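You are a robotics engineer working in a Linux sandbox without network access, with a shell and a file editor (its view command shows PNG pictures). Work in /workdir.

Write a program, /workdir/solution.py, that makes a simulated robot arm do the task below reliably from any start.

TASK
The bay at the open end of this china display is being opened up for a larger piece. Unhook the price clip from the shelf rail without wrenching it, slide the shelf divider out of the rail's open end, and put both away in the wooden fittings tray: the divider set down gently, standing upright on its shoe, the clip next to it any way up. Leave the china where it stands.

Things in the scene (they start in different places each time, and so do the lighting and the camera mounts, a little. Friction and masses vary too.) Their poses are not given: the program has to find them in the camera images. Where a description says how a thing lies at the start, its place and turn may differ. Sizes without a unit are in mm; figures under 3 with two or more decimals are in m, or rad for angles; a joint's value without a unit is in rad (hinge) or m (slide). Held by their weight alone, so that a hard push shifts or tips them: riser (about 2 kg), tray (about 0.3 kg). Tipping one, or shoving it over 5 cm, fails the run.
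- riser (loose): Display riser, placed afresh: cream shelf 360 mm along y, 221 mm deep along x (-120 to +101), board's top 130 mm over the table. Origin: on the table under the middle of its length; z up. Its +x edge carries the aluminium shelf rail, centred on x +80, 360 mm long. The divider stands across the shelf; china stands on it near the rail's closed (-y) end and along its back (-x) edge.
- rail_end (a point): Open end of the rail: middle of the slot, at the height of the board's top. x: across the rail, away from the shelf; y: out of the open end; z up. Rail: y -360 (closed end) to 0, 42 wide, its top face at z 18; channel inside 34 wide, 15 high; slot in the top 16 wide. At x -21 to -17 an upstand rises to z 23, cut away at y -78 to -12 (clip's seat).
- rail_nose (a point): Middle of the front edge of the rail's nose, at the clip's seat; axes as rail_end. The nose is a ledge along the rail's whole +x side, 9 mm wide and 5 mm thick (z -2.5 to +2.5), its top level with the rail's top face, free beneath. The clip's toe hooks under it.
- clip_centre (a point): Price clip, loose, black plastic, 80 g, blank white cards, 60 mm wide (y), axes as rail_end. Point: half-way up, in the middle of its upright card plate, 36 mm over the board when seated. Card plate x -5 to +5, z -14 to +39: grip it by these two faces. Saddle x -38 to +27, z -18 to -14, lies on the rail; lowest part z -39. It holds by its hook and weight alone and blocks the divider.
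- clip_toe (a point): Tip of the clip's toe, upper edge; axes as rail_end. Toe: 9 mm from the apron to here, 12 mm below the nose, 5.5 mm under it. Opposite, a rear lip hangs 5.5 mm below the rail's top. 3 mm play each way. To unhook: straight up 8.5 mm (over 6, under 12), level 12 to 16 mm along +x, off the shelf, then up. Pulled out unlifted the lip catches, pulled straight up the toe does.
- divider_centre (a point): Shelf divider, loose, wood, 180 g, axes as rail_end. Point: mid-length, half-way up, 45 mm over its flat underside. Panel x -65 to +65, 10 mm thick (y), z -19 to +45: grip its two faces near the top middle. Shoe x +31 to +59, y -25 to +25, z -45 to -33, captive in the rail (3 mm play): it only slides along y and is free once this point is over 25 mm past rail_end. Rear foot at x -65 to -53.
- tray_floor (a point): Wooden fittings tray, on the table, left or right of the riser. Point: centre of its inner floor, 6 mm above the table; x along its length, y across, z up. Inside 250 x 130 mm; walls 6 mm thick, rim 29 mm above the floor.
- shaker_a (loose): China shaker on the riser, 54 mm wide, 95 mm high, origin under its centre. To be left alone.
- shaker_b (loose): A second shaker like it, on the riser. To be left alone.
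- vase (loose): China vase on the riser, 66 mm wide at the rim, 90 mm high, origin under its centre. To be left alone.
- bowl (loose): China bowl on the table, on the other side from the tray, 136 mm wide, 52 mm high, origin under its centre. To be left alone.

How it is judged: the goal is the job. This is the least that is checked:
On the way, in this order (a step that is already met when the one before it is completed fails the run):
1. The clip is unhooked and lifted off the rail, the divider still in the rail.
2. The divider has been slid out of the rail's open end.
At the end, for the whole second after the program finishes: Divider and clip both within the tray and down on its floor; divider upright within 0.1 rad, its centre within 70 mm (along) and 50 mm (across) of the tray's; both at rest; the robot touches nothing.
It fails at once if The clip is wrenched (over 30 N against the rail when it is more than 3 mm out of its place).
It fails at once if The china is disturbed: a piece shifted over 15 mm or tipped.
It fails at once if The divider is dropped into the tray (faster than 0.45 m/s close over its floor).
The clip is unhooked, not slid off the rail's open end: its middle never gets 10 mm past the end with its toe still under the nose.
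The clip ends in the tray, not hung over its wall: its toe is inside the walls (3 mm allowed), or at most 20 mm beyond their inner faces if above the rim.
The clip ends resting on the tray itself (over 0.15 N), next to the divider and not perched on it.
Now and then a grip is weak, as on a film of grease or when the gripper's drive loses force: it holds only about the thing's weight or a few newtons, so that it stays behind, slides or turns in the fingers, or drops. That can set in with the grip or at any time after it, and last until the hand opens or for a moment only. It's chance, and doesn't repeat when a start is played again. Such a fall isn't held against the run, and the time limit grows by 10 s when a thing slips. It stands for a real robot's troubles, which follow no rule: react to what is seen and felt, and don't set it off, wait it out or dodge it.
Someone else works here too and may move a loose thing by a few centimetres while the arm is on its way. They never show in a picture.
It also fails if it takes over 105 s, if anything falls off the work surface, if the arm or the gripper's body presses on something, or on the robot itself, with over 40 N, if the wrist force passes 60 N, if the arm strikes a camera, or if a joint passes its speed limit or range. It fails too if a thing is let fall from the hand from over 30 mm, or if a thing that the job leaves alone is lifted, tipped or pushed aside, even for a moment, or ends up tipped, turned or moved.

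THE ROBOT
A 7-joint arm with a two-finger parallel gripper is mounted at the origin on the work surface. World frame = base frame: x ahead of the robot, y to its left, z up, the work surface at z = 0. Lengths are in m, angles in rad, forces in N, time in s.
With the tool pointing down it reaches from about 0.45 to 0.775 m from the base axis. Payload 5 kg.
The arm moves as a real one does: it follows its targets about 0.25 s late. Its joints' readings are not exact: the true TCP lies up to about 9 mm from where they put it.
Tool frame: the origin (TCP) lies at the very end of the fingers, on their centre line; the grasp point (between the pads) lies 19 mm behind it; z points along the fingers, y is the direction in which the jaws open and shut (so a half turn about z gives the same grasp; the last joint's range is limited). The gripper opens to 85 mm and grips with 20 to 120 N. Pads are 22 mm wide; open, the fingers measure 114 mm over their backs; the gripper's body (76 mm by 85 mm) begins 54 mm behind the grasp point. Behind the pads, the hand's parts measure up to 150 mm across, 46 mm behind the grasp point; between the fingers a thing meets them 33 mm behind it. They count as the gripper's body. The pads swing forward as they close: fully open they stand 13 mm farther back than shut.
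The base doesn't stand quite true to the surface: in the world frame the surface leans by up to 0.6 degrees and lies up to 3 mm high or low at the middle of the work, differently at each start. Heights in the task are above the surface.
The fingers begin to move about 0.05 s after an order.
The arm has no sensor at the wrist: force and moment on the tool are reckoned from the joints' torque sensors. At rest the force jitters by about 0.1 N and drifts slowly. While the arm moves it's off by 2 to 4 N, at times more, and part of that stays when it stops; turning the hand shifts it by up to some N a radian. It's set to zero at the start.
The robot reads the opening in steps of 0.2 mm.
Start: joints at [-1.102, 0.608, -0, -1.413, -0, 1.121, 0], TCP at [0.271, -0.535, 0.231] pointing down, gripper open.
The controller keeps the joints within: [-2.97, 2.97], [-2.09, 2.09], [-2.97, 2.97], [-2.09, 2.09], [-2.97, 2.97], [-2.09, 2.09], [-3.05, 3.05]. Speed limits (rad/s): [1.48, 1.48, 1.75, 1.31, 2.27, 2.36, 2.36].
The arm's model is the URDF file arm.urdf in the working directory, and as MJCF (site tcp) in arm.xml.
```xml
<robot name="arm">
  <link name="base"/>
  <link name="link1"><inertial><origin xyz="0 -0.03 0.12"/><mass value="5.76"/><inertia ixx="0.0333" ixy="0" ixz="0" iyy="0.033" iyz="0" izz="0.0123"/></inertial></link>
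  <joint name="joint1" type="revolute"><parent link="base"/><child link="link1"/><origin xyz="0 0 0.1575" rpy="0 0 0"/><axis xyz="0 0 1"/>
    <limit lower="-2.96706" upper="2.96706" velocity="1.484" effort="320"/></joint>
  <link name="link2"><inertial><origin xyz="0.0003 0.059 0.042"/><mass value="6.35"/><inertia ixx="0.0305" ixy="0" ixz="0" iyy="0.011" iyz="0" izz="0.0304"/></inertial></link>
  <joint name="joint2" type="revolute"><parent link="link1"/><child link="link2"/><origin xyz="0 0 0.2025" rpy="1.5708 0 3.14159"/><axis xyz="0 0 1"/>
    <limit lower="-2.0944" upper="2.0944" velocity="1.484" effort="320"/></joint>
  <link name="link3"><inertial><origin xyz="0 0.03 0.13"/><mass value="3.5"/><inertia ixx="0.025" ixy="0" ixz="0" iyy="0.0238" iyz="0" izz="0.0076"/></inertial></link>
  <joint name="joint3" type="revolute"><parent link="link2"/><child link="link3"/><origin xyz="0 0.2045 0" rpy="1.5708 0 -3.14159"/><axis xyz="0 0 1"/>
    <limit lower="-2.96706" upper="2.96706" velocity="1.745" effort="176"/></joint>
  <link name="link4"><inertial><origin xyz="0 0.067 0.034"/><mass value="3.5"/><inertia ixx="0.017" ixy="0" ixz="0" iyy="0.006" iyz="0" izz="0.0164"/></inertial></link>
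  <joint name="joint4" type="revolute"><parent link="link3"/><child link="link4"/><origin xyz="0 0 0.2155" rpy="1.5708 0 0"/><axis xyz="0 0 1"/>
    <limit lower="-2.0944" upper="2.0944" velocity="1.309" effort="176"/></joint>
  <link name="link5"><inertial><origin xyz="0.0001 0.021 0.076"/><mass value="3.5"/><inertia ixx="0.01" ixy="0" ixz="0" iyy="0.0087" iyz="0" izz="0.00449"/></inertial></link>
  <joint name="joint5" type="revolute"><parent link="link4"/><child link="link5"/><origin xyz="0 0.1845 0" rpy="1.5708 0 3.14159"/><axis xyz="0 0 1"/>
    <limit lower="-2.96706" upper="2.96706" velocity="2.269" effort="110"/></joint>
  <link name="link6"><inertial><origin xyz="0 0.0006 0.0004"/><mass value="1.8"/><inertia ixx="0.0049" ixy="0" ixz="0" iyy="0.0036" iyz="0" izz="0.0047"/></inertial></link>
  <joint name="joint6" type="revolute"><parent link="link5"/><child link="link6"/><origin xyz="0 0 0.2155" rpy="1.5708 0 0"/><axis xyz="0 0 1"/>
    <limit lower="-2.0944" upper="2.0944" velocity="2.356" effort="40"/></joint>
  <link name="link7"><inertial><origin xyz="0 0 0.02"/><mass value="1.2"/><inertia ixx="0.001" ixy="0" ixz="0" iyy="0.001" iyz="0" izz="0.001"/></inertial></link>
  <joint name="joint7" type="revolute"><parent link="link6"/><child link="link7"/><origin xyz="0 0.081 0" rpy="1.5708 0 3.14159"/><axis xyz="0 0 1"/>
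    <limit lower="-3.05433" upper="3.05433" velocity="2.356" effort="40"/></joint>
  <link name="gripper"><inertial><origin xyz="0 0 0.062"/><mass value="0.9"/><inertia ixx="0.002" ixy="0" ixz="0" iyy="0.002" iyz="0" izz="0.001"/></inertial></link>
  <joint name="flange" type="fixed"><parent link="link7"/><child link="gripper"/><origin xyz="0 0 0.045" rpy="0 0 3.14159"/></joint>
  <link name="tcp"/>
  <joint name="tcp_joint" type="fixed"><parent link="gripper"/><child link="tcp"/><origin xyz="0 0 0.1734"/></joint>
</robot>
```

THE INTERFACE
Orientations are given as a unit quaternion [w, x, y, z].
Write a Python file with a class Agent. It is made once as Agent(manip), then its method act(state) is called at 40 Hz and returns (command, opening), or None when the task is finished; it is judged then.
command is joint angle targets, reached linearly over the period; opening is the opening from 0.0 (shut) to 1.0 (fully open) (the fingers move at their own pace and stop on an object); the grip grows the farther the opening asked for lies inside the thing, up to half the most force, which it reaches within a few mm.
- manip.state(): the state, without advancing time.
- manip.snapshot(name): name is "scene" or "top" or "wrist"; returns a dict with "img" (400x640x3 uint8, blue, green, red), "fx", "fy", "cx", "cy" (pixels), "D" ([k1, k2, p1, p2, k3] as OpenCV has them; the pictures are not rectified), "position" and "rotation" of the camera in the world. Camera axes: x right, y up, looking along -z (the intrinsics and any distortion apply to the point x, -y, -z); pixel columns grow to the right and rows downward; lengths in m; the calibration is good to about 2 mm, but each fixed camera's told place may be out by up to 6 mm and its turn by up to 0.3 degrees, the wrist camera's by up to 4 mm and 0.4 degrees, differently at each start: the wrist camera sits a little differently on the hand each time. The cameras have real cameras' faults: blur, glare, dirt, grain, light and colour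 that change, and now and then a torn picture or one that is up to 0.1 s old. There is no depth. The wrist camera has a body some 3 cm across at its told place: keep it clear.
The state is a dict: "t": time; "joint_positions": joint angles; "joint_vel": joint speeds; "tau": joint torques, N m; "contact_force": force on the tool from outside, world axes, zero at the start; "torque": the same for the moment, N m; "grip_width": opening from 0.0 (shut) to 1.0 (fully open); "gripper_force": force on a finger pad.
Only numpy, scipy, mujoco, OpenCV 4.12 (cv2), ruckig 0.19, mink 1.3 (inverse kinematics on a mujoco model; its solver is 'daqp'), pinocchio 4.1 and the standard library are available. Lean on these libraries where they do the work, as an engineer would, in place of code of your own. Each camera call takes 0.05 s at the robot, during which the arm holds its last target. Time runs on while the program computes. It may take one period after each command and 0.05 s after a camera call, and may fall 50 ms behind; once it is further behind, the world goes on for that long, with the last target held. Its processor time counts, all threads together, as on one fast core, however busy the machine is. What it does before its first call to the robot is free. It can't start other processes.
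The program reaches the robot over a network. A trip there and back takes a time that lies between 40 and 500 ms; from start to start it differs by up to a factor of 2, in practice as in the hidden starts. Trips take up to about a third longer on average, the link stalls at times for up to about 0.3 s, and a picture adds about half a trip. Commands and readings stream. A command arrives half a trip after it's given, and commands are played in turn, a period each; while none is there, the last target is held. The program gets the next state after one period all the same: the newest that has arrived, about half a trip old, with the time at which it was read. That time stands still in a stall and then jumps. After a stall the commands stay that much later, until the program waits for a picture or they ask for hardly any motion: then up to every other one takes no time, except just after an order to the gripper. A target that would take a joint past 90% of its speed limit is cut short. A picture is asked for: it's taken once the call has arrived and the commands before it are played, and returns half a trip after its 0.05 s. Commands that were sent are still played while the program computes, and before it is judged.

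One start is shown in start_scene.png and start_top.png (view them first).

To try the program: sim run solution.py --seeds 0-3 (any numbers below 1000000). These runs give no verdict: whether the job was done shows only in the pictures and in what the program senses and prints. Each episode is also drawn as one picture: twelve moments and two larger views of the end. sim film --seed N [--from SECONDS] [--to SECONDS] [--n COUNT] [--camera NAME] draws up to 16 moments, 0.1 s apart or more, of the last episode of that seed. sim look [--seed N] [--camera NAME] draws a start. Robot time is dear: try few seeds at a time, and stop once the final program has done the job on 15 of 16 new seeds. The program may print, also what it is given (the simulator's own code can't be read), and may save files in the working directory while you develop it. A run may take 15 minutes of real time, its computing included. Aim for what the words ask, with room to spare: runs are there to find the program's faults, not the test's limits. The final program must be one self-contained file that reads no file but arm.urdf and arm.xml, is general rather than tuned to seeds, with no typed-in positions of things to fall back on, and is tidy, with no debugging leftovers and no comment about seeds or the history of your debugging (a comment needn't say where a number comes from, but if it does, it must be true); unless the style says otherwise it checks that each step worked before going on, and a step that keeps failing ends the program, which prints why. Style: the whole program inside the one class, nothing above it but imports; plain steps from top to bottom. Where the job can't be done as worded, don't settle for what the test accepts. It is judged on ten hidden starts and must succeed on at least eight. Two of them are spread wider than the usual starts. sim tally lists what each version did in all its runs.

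View /workdir/start_scene.png

View /workdir/start_top.png

```bash
cd /workdir; ls -la; cat arm.xml; sim --help; sim run --help; sim look --help; sim film --help; nproc; python -V; pip list 2>/dev/null
```

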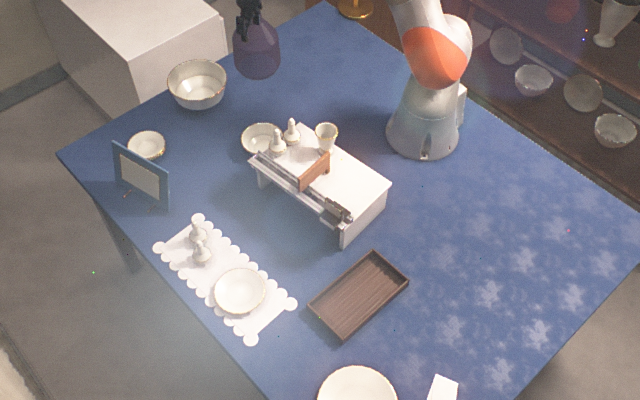

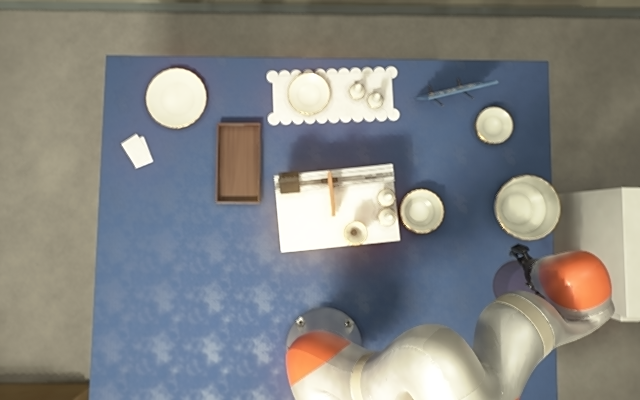

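```text
total 672
drwxr-xr-x  3 agent agent   4096 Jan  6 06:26 .
drwxr-xr-x 23 root  root    4096 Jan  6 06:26 ..
-rw-r--r--  1 agent agent   3293 Jan  1  1970 arm.urdf
-rw-r--r--  1 agent agent   2247 Jan  1  1970 arm.xml
drwxr-xr-x  2 agent agent   4096 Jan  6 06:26 pics
-rw-r--r--  1 agent agent 410709 Jan  1  1970 start_scene.png
-rw-r--r--  1 agent agent 251557 Jan  1  1970 start_top.png
<mujoco model="arm">
  <compiler angle="radian" eulerseq="XYZ"/>
  <worldbody>
    <body name="link1" pos="0 0 0.1575" euler="0 0 0">
      <joint name="joint1" axis="0 0 1" range="-2.96706 2.96706" armature="6.59"/>
      <inertial pos="0 -0.03 0.12" mass="5.76" fullinertia="0.0333 0.033 0.0123 0 0 0"/>
      <body name="link2" pos="0 0 0.2025" euler="1.5708 0 3.14159">
        <joint name="joint2" axis="0 0 1" range="-2.0944 2.0944" armature="6.58"/>
        <inertial pos="0.0003 0.059 0.042" mass="6.35" fullinertia="0.0305 0.011 0.0304 0 0 0"/>
        <body name="link3" pos="0 0.2045 0" euler="1.5708 0 -3.14159">
          <joint name="joint3" axis="0 0 1" range="-2.96706 2.96706" armature="3.12"/>
          <inertial pos="0 0.03 0.13" mass="3.5" fullinertia="0.025 0.0238 0.0076 0 0 0"/>
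          <body name="link4" pos="0 0 0.2155" euler="1.5708 0 0">
            <joint name="joint4" axis="0 0 1" range="-2.0944 2.0944" armature="3.12"/>
            <inertial pos="0 0.067 0.034" mass="3.5" fullinertia="0.017 0.006 0.0164 0 0 0"/>
            <body name="link5" pos="0 0.1845 0" euler="1.5708 0 3.14159">
              <joint name="joint5" axis="0 0 1" range="-2.96706 2.96706" armature="1.76"/>
              <inertial pos="0.0001 0.021 0.076" mass="3.5" fullinertia="0.01 0.0087 0.00449 0 0 0"/>
              <body name="link6" pos="0 0 0.2155" euler="1.5708 0 0">
                <joint name="joint6" axis="0 0 1" range="-2.0944 2.0944" armature="0.512"/>
                <inertial pos="0 0.0006 0.0004" mass="1.8" fullinertia="0.0049 0.0036 0.0047 0 0 0"/>
                <body name="link7" pos="0 0.081 0" euler="1.5708 0 3.14159">
                  <joint name="joint7" axis="0 0 1" range="-3.05433 3.05433" armature="0.504"/>
                  <inertial pos="0 0 0.02" mass="1.2" fullinertia="0.001 0.001 0.001 0 0 0"/>
                  <body name="gripper" pos="0 0 0.045" euler="0 0 3.14159">
                    <inertial pos="0 0 0.062" mass="0.9" diaginertia="0.002 0.002 0.001"/>
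                    <site name="tcp" pos="0 0 0.1734"/>
                  </body>
                </body>
              </body>
            </body>
          </body>
        </body>
      </body>
    </body>
  </worldbody>
</mujoco>usage: sim [-h] {run,look,film,tally} ...

positional arguments:
  {run,look,film,tally}

options:
  -h, --help            show this help message and exit
usage: sim run [-h] [--seeds SEEDS] [--film] program

positional arguments:
  program

options:
  -h, --help     show this help message and exit
  --seeds SEEDS
  --film
usage: sim look [-h] [--seed SEED] [--camera CAMERA]

options:
  -h, --help       show this help message and exit
  --seed SEED
  --camera CAMERA
usage: sim film [-h] [--seed SEED] [--from START] [--to STOP] [--n N]
                [--camera CAMERA]

options:
  -h, --help       show this help message and exit
  --seed SEED
  --from START
  --to STOP
  --n N
  --camera CAMERA
4
Python 3.13.15
```

```bash
cd /workdir; for s in 1 2 3 4 5 6 7 8; do sim look --seed $s --camera top;  done; sim look --seed 1 --camera wrist; sim look --seed 1; ls pics; sim tally
```

```text
picture: /workdir/pics/look_1.png
picture: /workdir/pics/look_2.png
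picture: /workdir/pics/look_3.png
picture: /workdir/pics/look_4.png
picture: /workdir/pics/look_5.png
picture: /workdir/pics/look_6.png
picture: /workdir/pics/look_7.png
picture: /workdir/pics/look_8.png
picture: /workdir/pics/look_9.png
picture: /workdir/pics/look_10.png
look_1.png
look_10.png
look_2.png
look_3.png
look_4.png
look_5.png
look_6.png
look_7.png
look_8.png
look_9.png
no runs yet
```

```bash
cd /workdir; python -c "
import cv2,numpy as np
I=[cv2.imread(f'pics/look_{i}.png') for i in range(1,11)]
print([i.shape for i in I])
I=[cv2.resize(i,(640,400)) for i in I]
cv2.imwrite('m.png',np.vstack([np.hstack(I[0:3]),np.hstack(I[3:6]),np.hstack([I[6],I[7],I[8]])]))"
```

View /workdir/m.png

```text
[(400, 640, 3), (400, 640, 3), (400, 640, 3), (400, 640, 3), (400, 640, 3), (400, 640, 3), (400, 640, 3), (400, 640, 3), (400, 640, 3), (400, 640, 3)]
```

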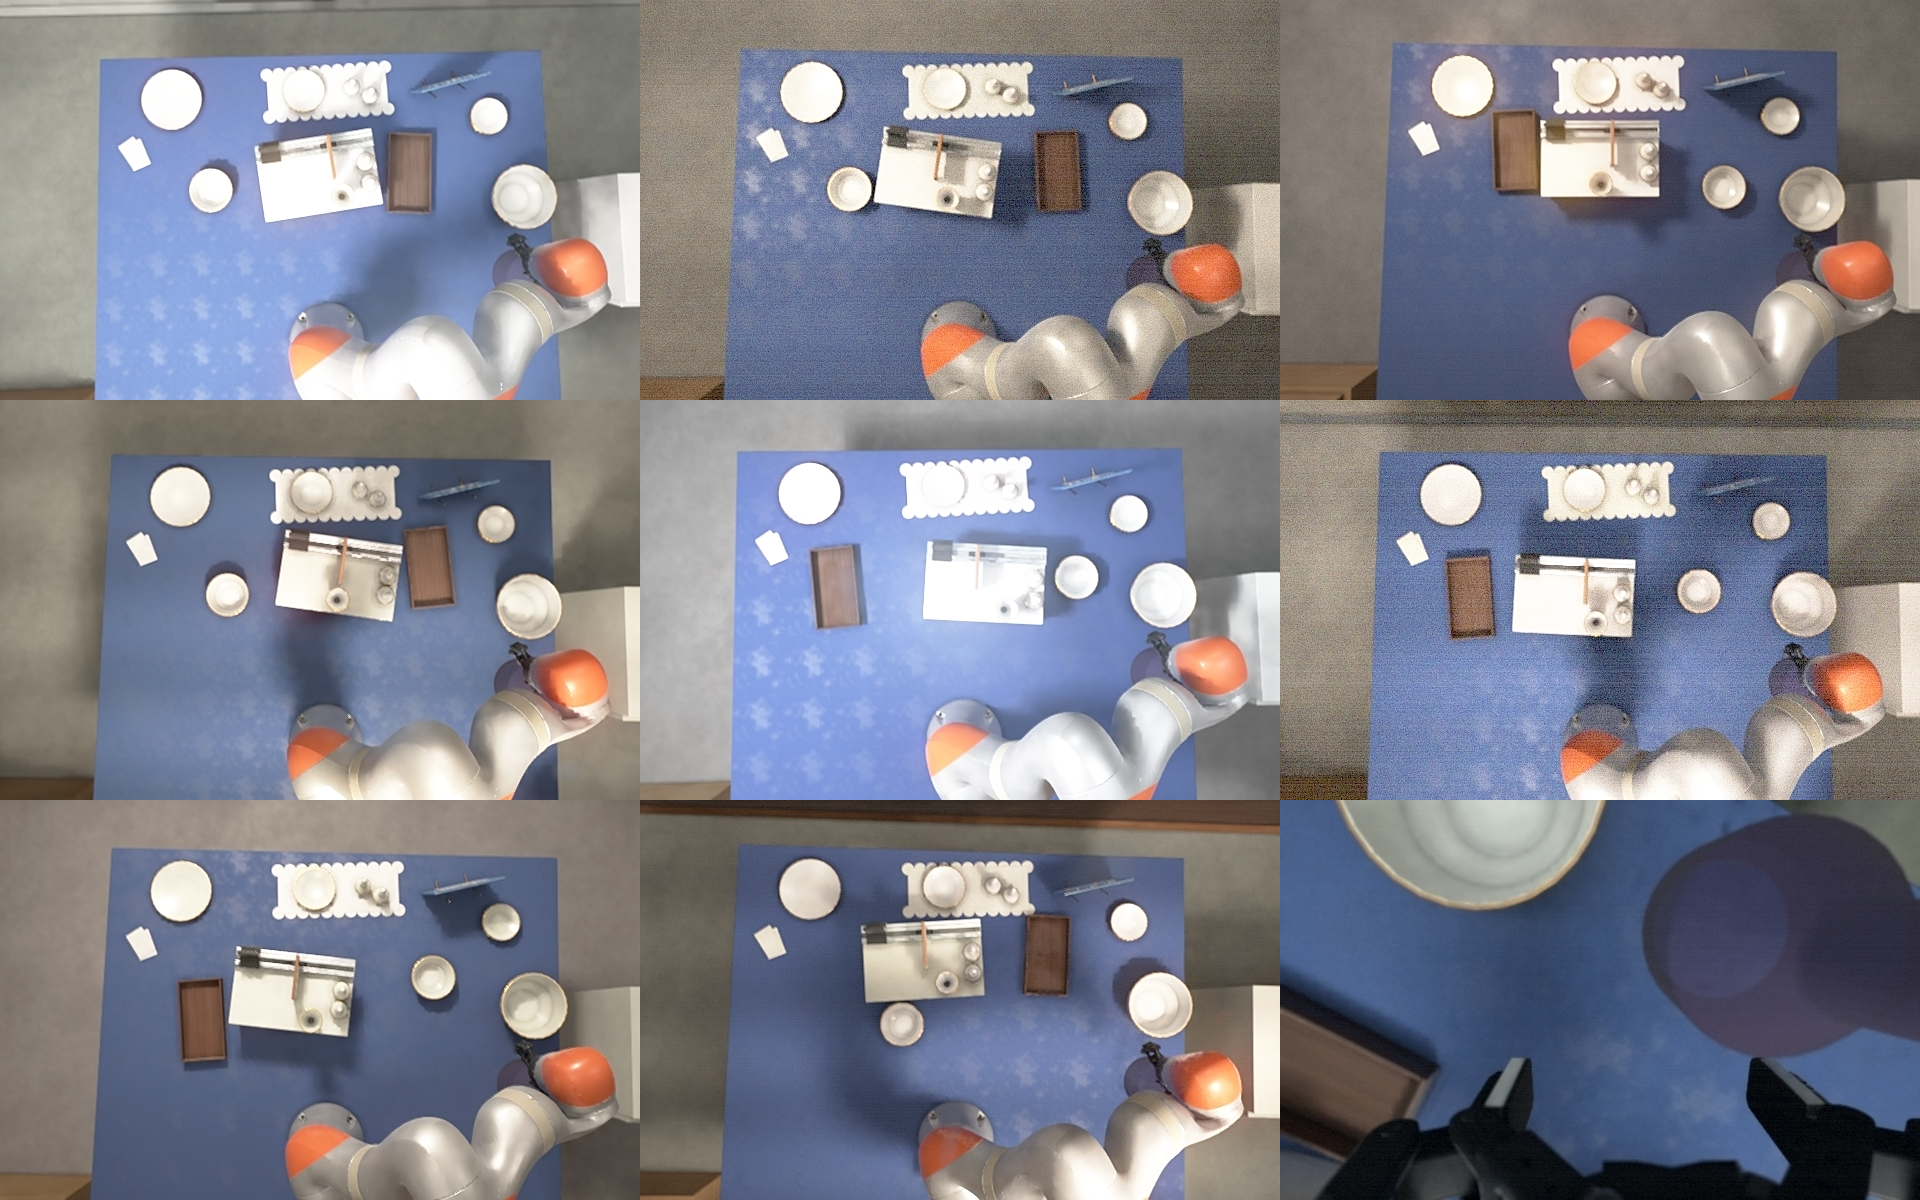

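```bash
cd /workdir; mkdir -p data dev; cat > dev/p0.py <<'E'
import numpy as np, mujoco, pickle, time, os
class Agent:
    def __init__(s,manip):
        s.m=manip; s.g=s.run()
    def act(s,st):
        s.st=st; return next(s.g,None)
    def run(s):
        np.set_printoptions(precision=4,suppress=True)
        m=mujoco.MjModel.from_xml_path('arm.xml'); d=mujoco.MjData(m)
        print(s.st, os.getcwd())
        q=np.array(s.st['joint_positions']); d.qpos[:]=q; mujoco.mj_kinematics(m,d)
        p=d.site('tcp').xpos; R=d.site('tcp').xmat.reshape(3,3); print(p,R)
        out={}
        for n in ['top','scene','wrist']:
            c=s.m.snapshot(n); out[n]=c
            print(n,{k:v for k,v in c.items() if k!='img'}, s.m.state()['t'])
            yield q,1.0
        print(R.T@(np.array(c['position'])-p)); print(np.shape(c['rotation']))
        pickle.dump((out,q),open(f'data/p0_{time.time():.0f}.pkl','wb'))
E
sim run dev/p0.py --seeds 0-1; ls data pics
```

```text
seed 0: ran (2.08 s)
  peaks (forces smoothed over 0.04 s; joint_speed as a share of its limit): {'wrist_N': 0.02, 'joint_speed': 0.0}
  printed:
    {'t': 0.0, 'joint_positions': array([-1.102 ,  0.6078,  0.    , -1.4132, -0.    ,  1.1206,  0.    ]), 'joint_vel': array([-0.0014, -0.0003, -0.001 ,  0.0008,  0.0009,  0.0033,  0.0001]), 'tau': array([ -0.1352, -58.0059,  -0.4761,  24.0547,  -0.6526,  -0.0255,
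             0.0075]), 'contact_force': array([0., 0., 0.]), 'torque': array([-0.0038, -0.0024, -0.0057]), 'gripper_force': 0.0, 'grip_width': 0.9994379391100702} /workdir
    [ 0.2711 -0.5353  0.2313] [[ 0.4518 -0.8921  0.    ]
     [-0.8921 -0.4518 -0.    ]
     [ 0.     -0.     -1.    ]]
    top {'fx': 493.69, 'fy': 493.69, 'cx': 316.42, 'cy': 177.2, 'D': array([0., 0., 0., 0., 0.]), 'position': array([0.4144, 0.011 , 1.6161]), 'rotation': array([-0.704 , -0.0266,  0.0237,  0.7093])} 0.1667
    scene {'fx': 608.6, 'fy': 608.6, 'cx': 311.6, 'cy': 203.0, 'D': array([0.0161, 0.    , 0.    , 0.    , 0.    ]), 'position': array([1.1949, 0.7505, 1.539 ]), 'rotation': array([0.3488, 0.1158, 0.2778, 0.8876])} 0.4083
    wrist {'fx': 359.62222222222226, 'fy': 360.9111111111111, 'cx': 319.5, 'cy': 199.5, 'D': array([-0.0654,  0.06  ,  0.    ,  0.    ,  0.    ]), 'position': array([ 0.3168, -0.5838,  0.3729]), 'rotation': array([-0.23  ,  0.0307, -0.1265,  0.9645])} 0.65
    [ 0.0639 -0.0189 -0.1416]
    (4,)
seed 1: ran (2.0 s)
  peaks (forces smoothed over 0.04 s; joint_speed as a share of its limit): {'wrist_N': 0.02, 'joint_speed': 0.0}
  printed:
    {'t': 0.0, 'joint_positions': array([-1.102 ,  0.6078,  0.    , -1.4132,  0.    ,  1.1206, -0.    ]), 'joint_vel': array([-0.0012, -0.    ,  0.0015,  0.0011,  0.0009,  0.0014,  0.0005]), 'tau': array([  0.4459, -58.0545,  -0.1949,  24.0404,  -0.6199,  -0.0181,
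             0.0071]), 'contact_force': array([0., 0., 0.]), 'torque': array([ 0.0056, -0.0128,  0.0038]), 'gripper_force': 0.0, 'grip_width': 0.9994379391100702} /workdir
    [ 0.2711 -0.5352  0.2313] [[ 0.4518 -0.8921 -0.    ]
     [-0.8921 -0.4518  0.    ]
     [-0.     -0.     -1.    ]]
    top {'fx': 493.69, 'fy': 493.69, 'cx': 316.42, 'cy': 177.2, 'D': array([0., 0., 0., 0., 0.]), 'position': array([0.4101, 0.0314, 1.6353]), 'rotation': array([-0.6995, -0.0256,  0.0242,  0.7138])} 0.15
    scene {'fx': 608.6, 'fy': 608.6, 'cx': 311.6, 'cy': 203.0, 'D': array([0.0161, 0.    , 0.    , 0.    , 0.    ]), 'position': array([1.2097, 0.7384, 1.4878]), 'rotation': array([0.3579, 0.1199, 0.2807, 0.8825])} 0.3667
    wrist {'fx': 359.62222222222226, 'fy': 360.9111111111111, 'cx': 319.5, 'cy': 199.5, 'D': array([-0.0654,  0.06  ,  0.    ,  0.    ,  0.    ]), 'position': array([ 0.3168, -0.5837,  0.3729]), 'rotation': array([-0.23  ,  0.0307, -0.1265,  0.9644])} 0.5833
    [ 0.0639 -0.0189 -0.1416]
    (4,)
seed 0 drawn, picture: /workdir/pics/film_2_0.png
seed 1 drawn, picture: /workdir/pics/film_2_1.png
2 run
data:
p0_1799217029.pkl
p0_1799217031.pkl

pics:
film_2_0.png
film_2_1.png
look_1.png
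look_10.png
look_2.png
look_3.png
look_4.png
look_5.png
look_6.png
look_7.png
look_8.png
look_9.png
```

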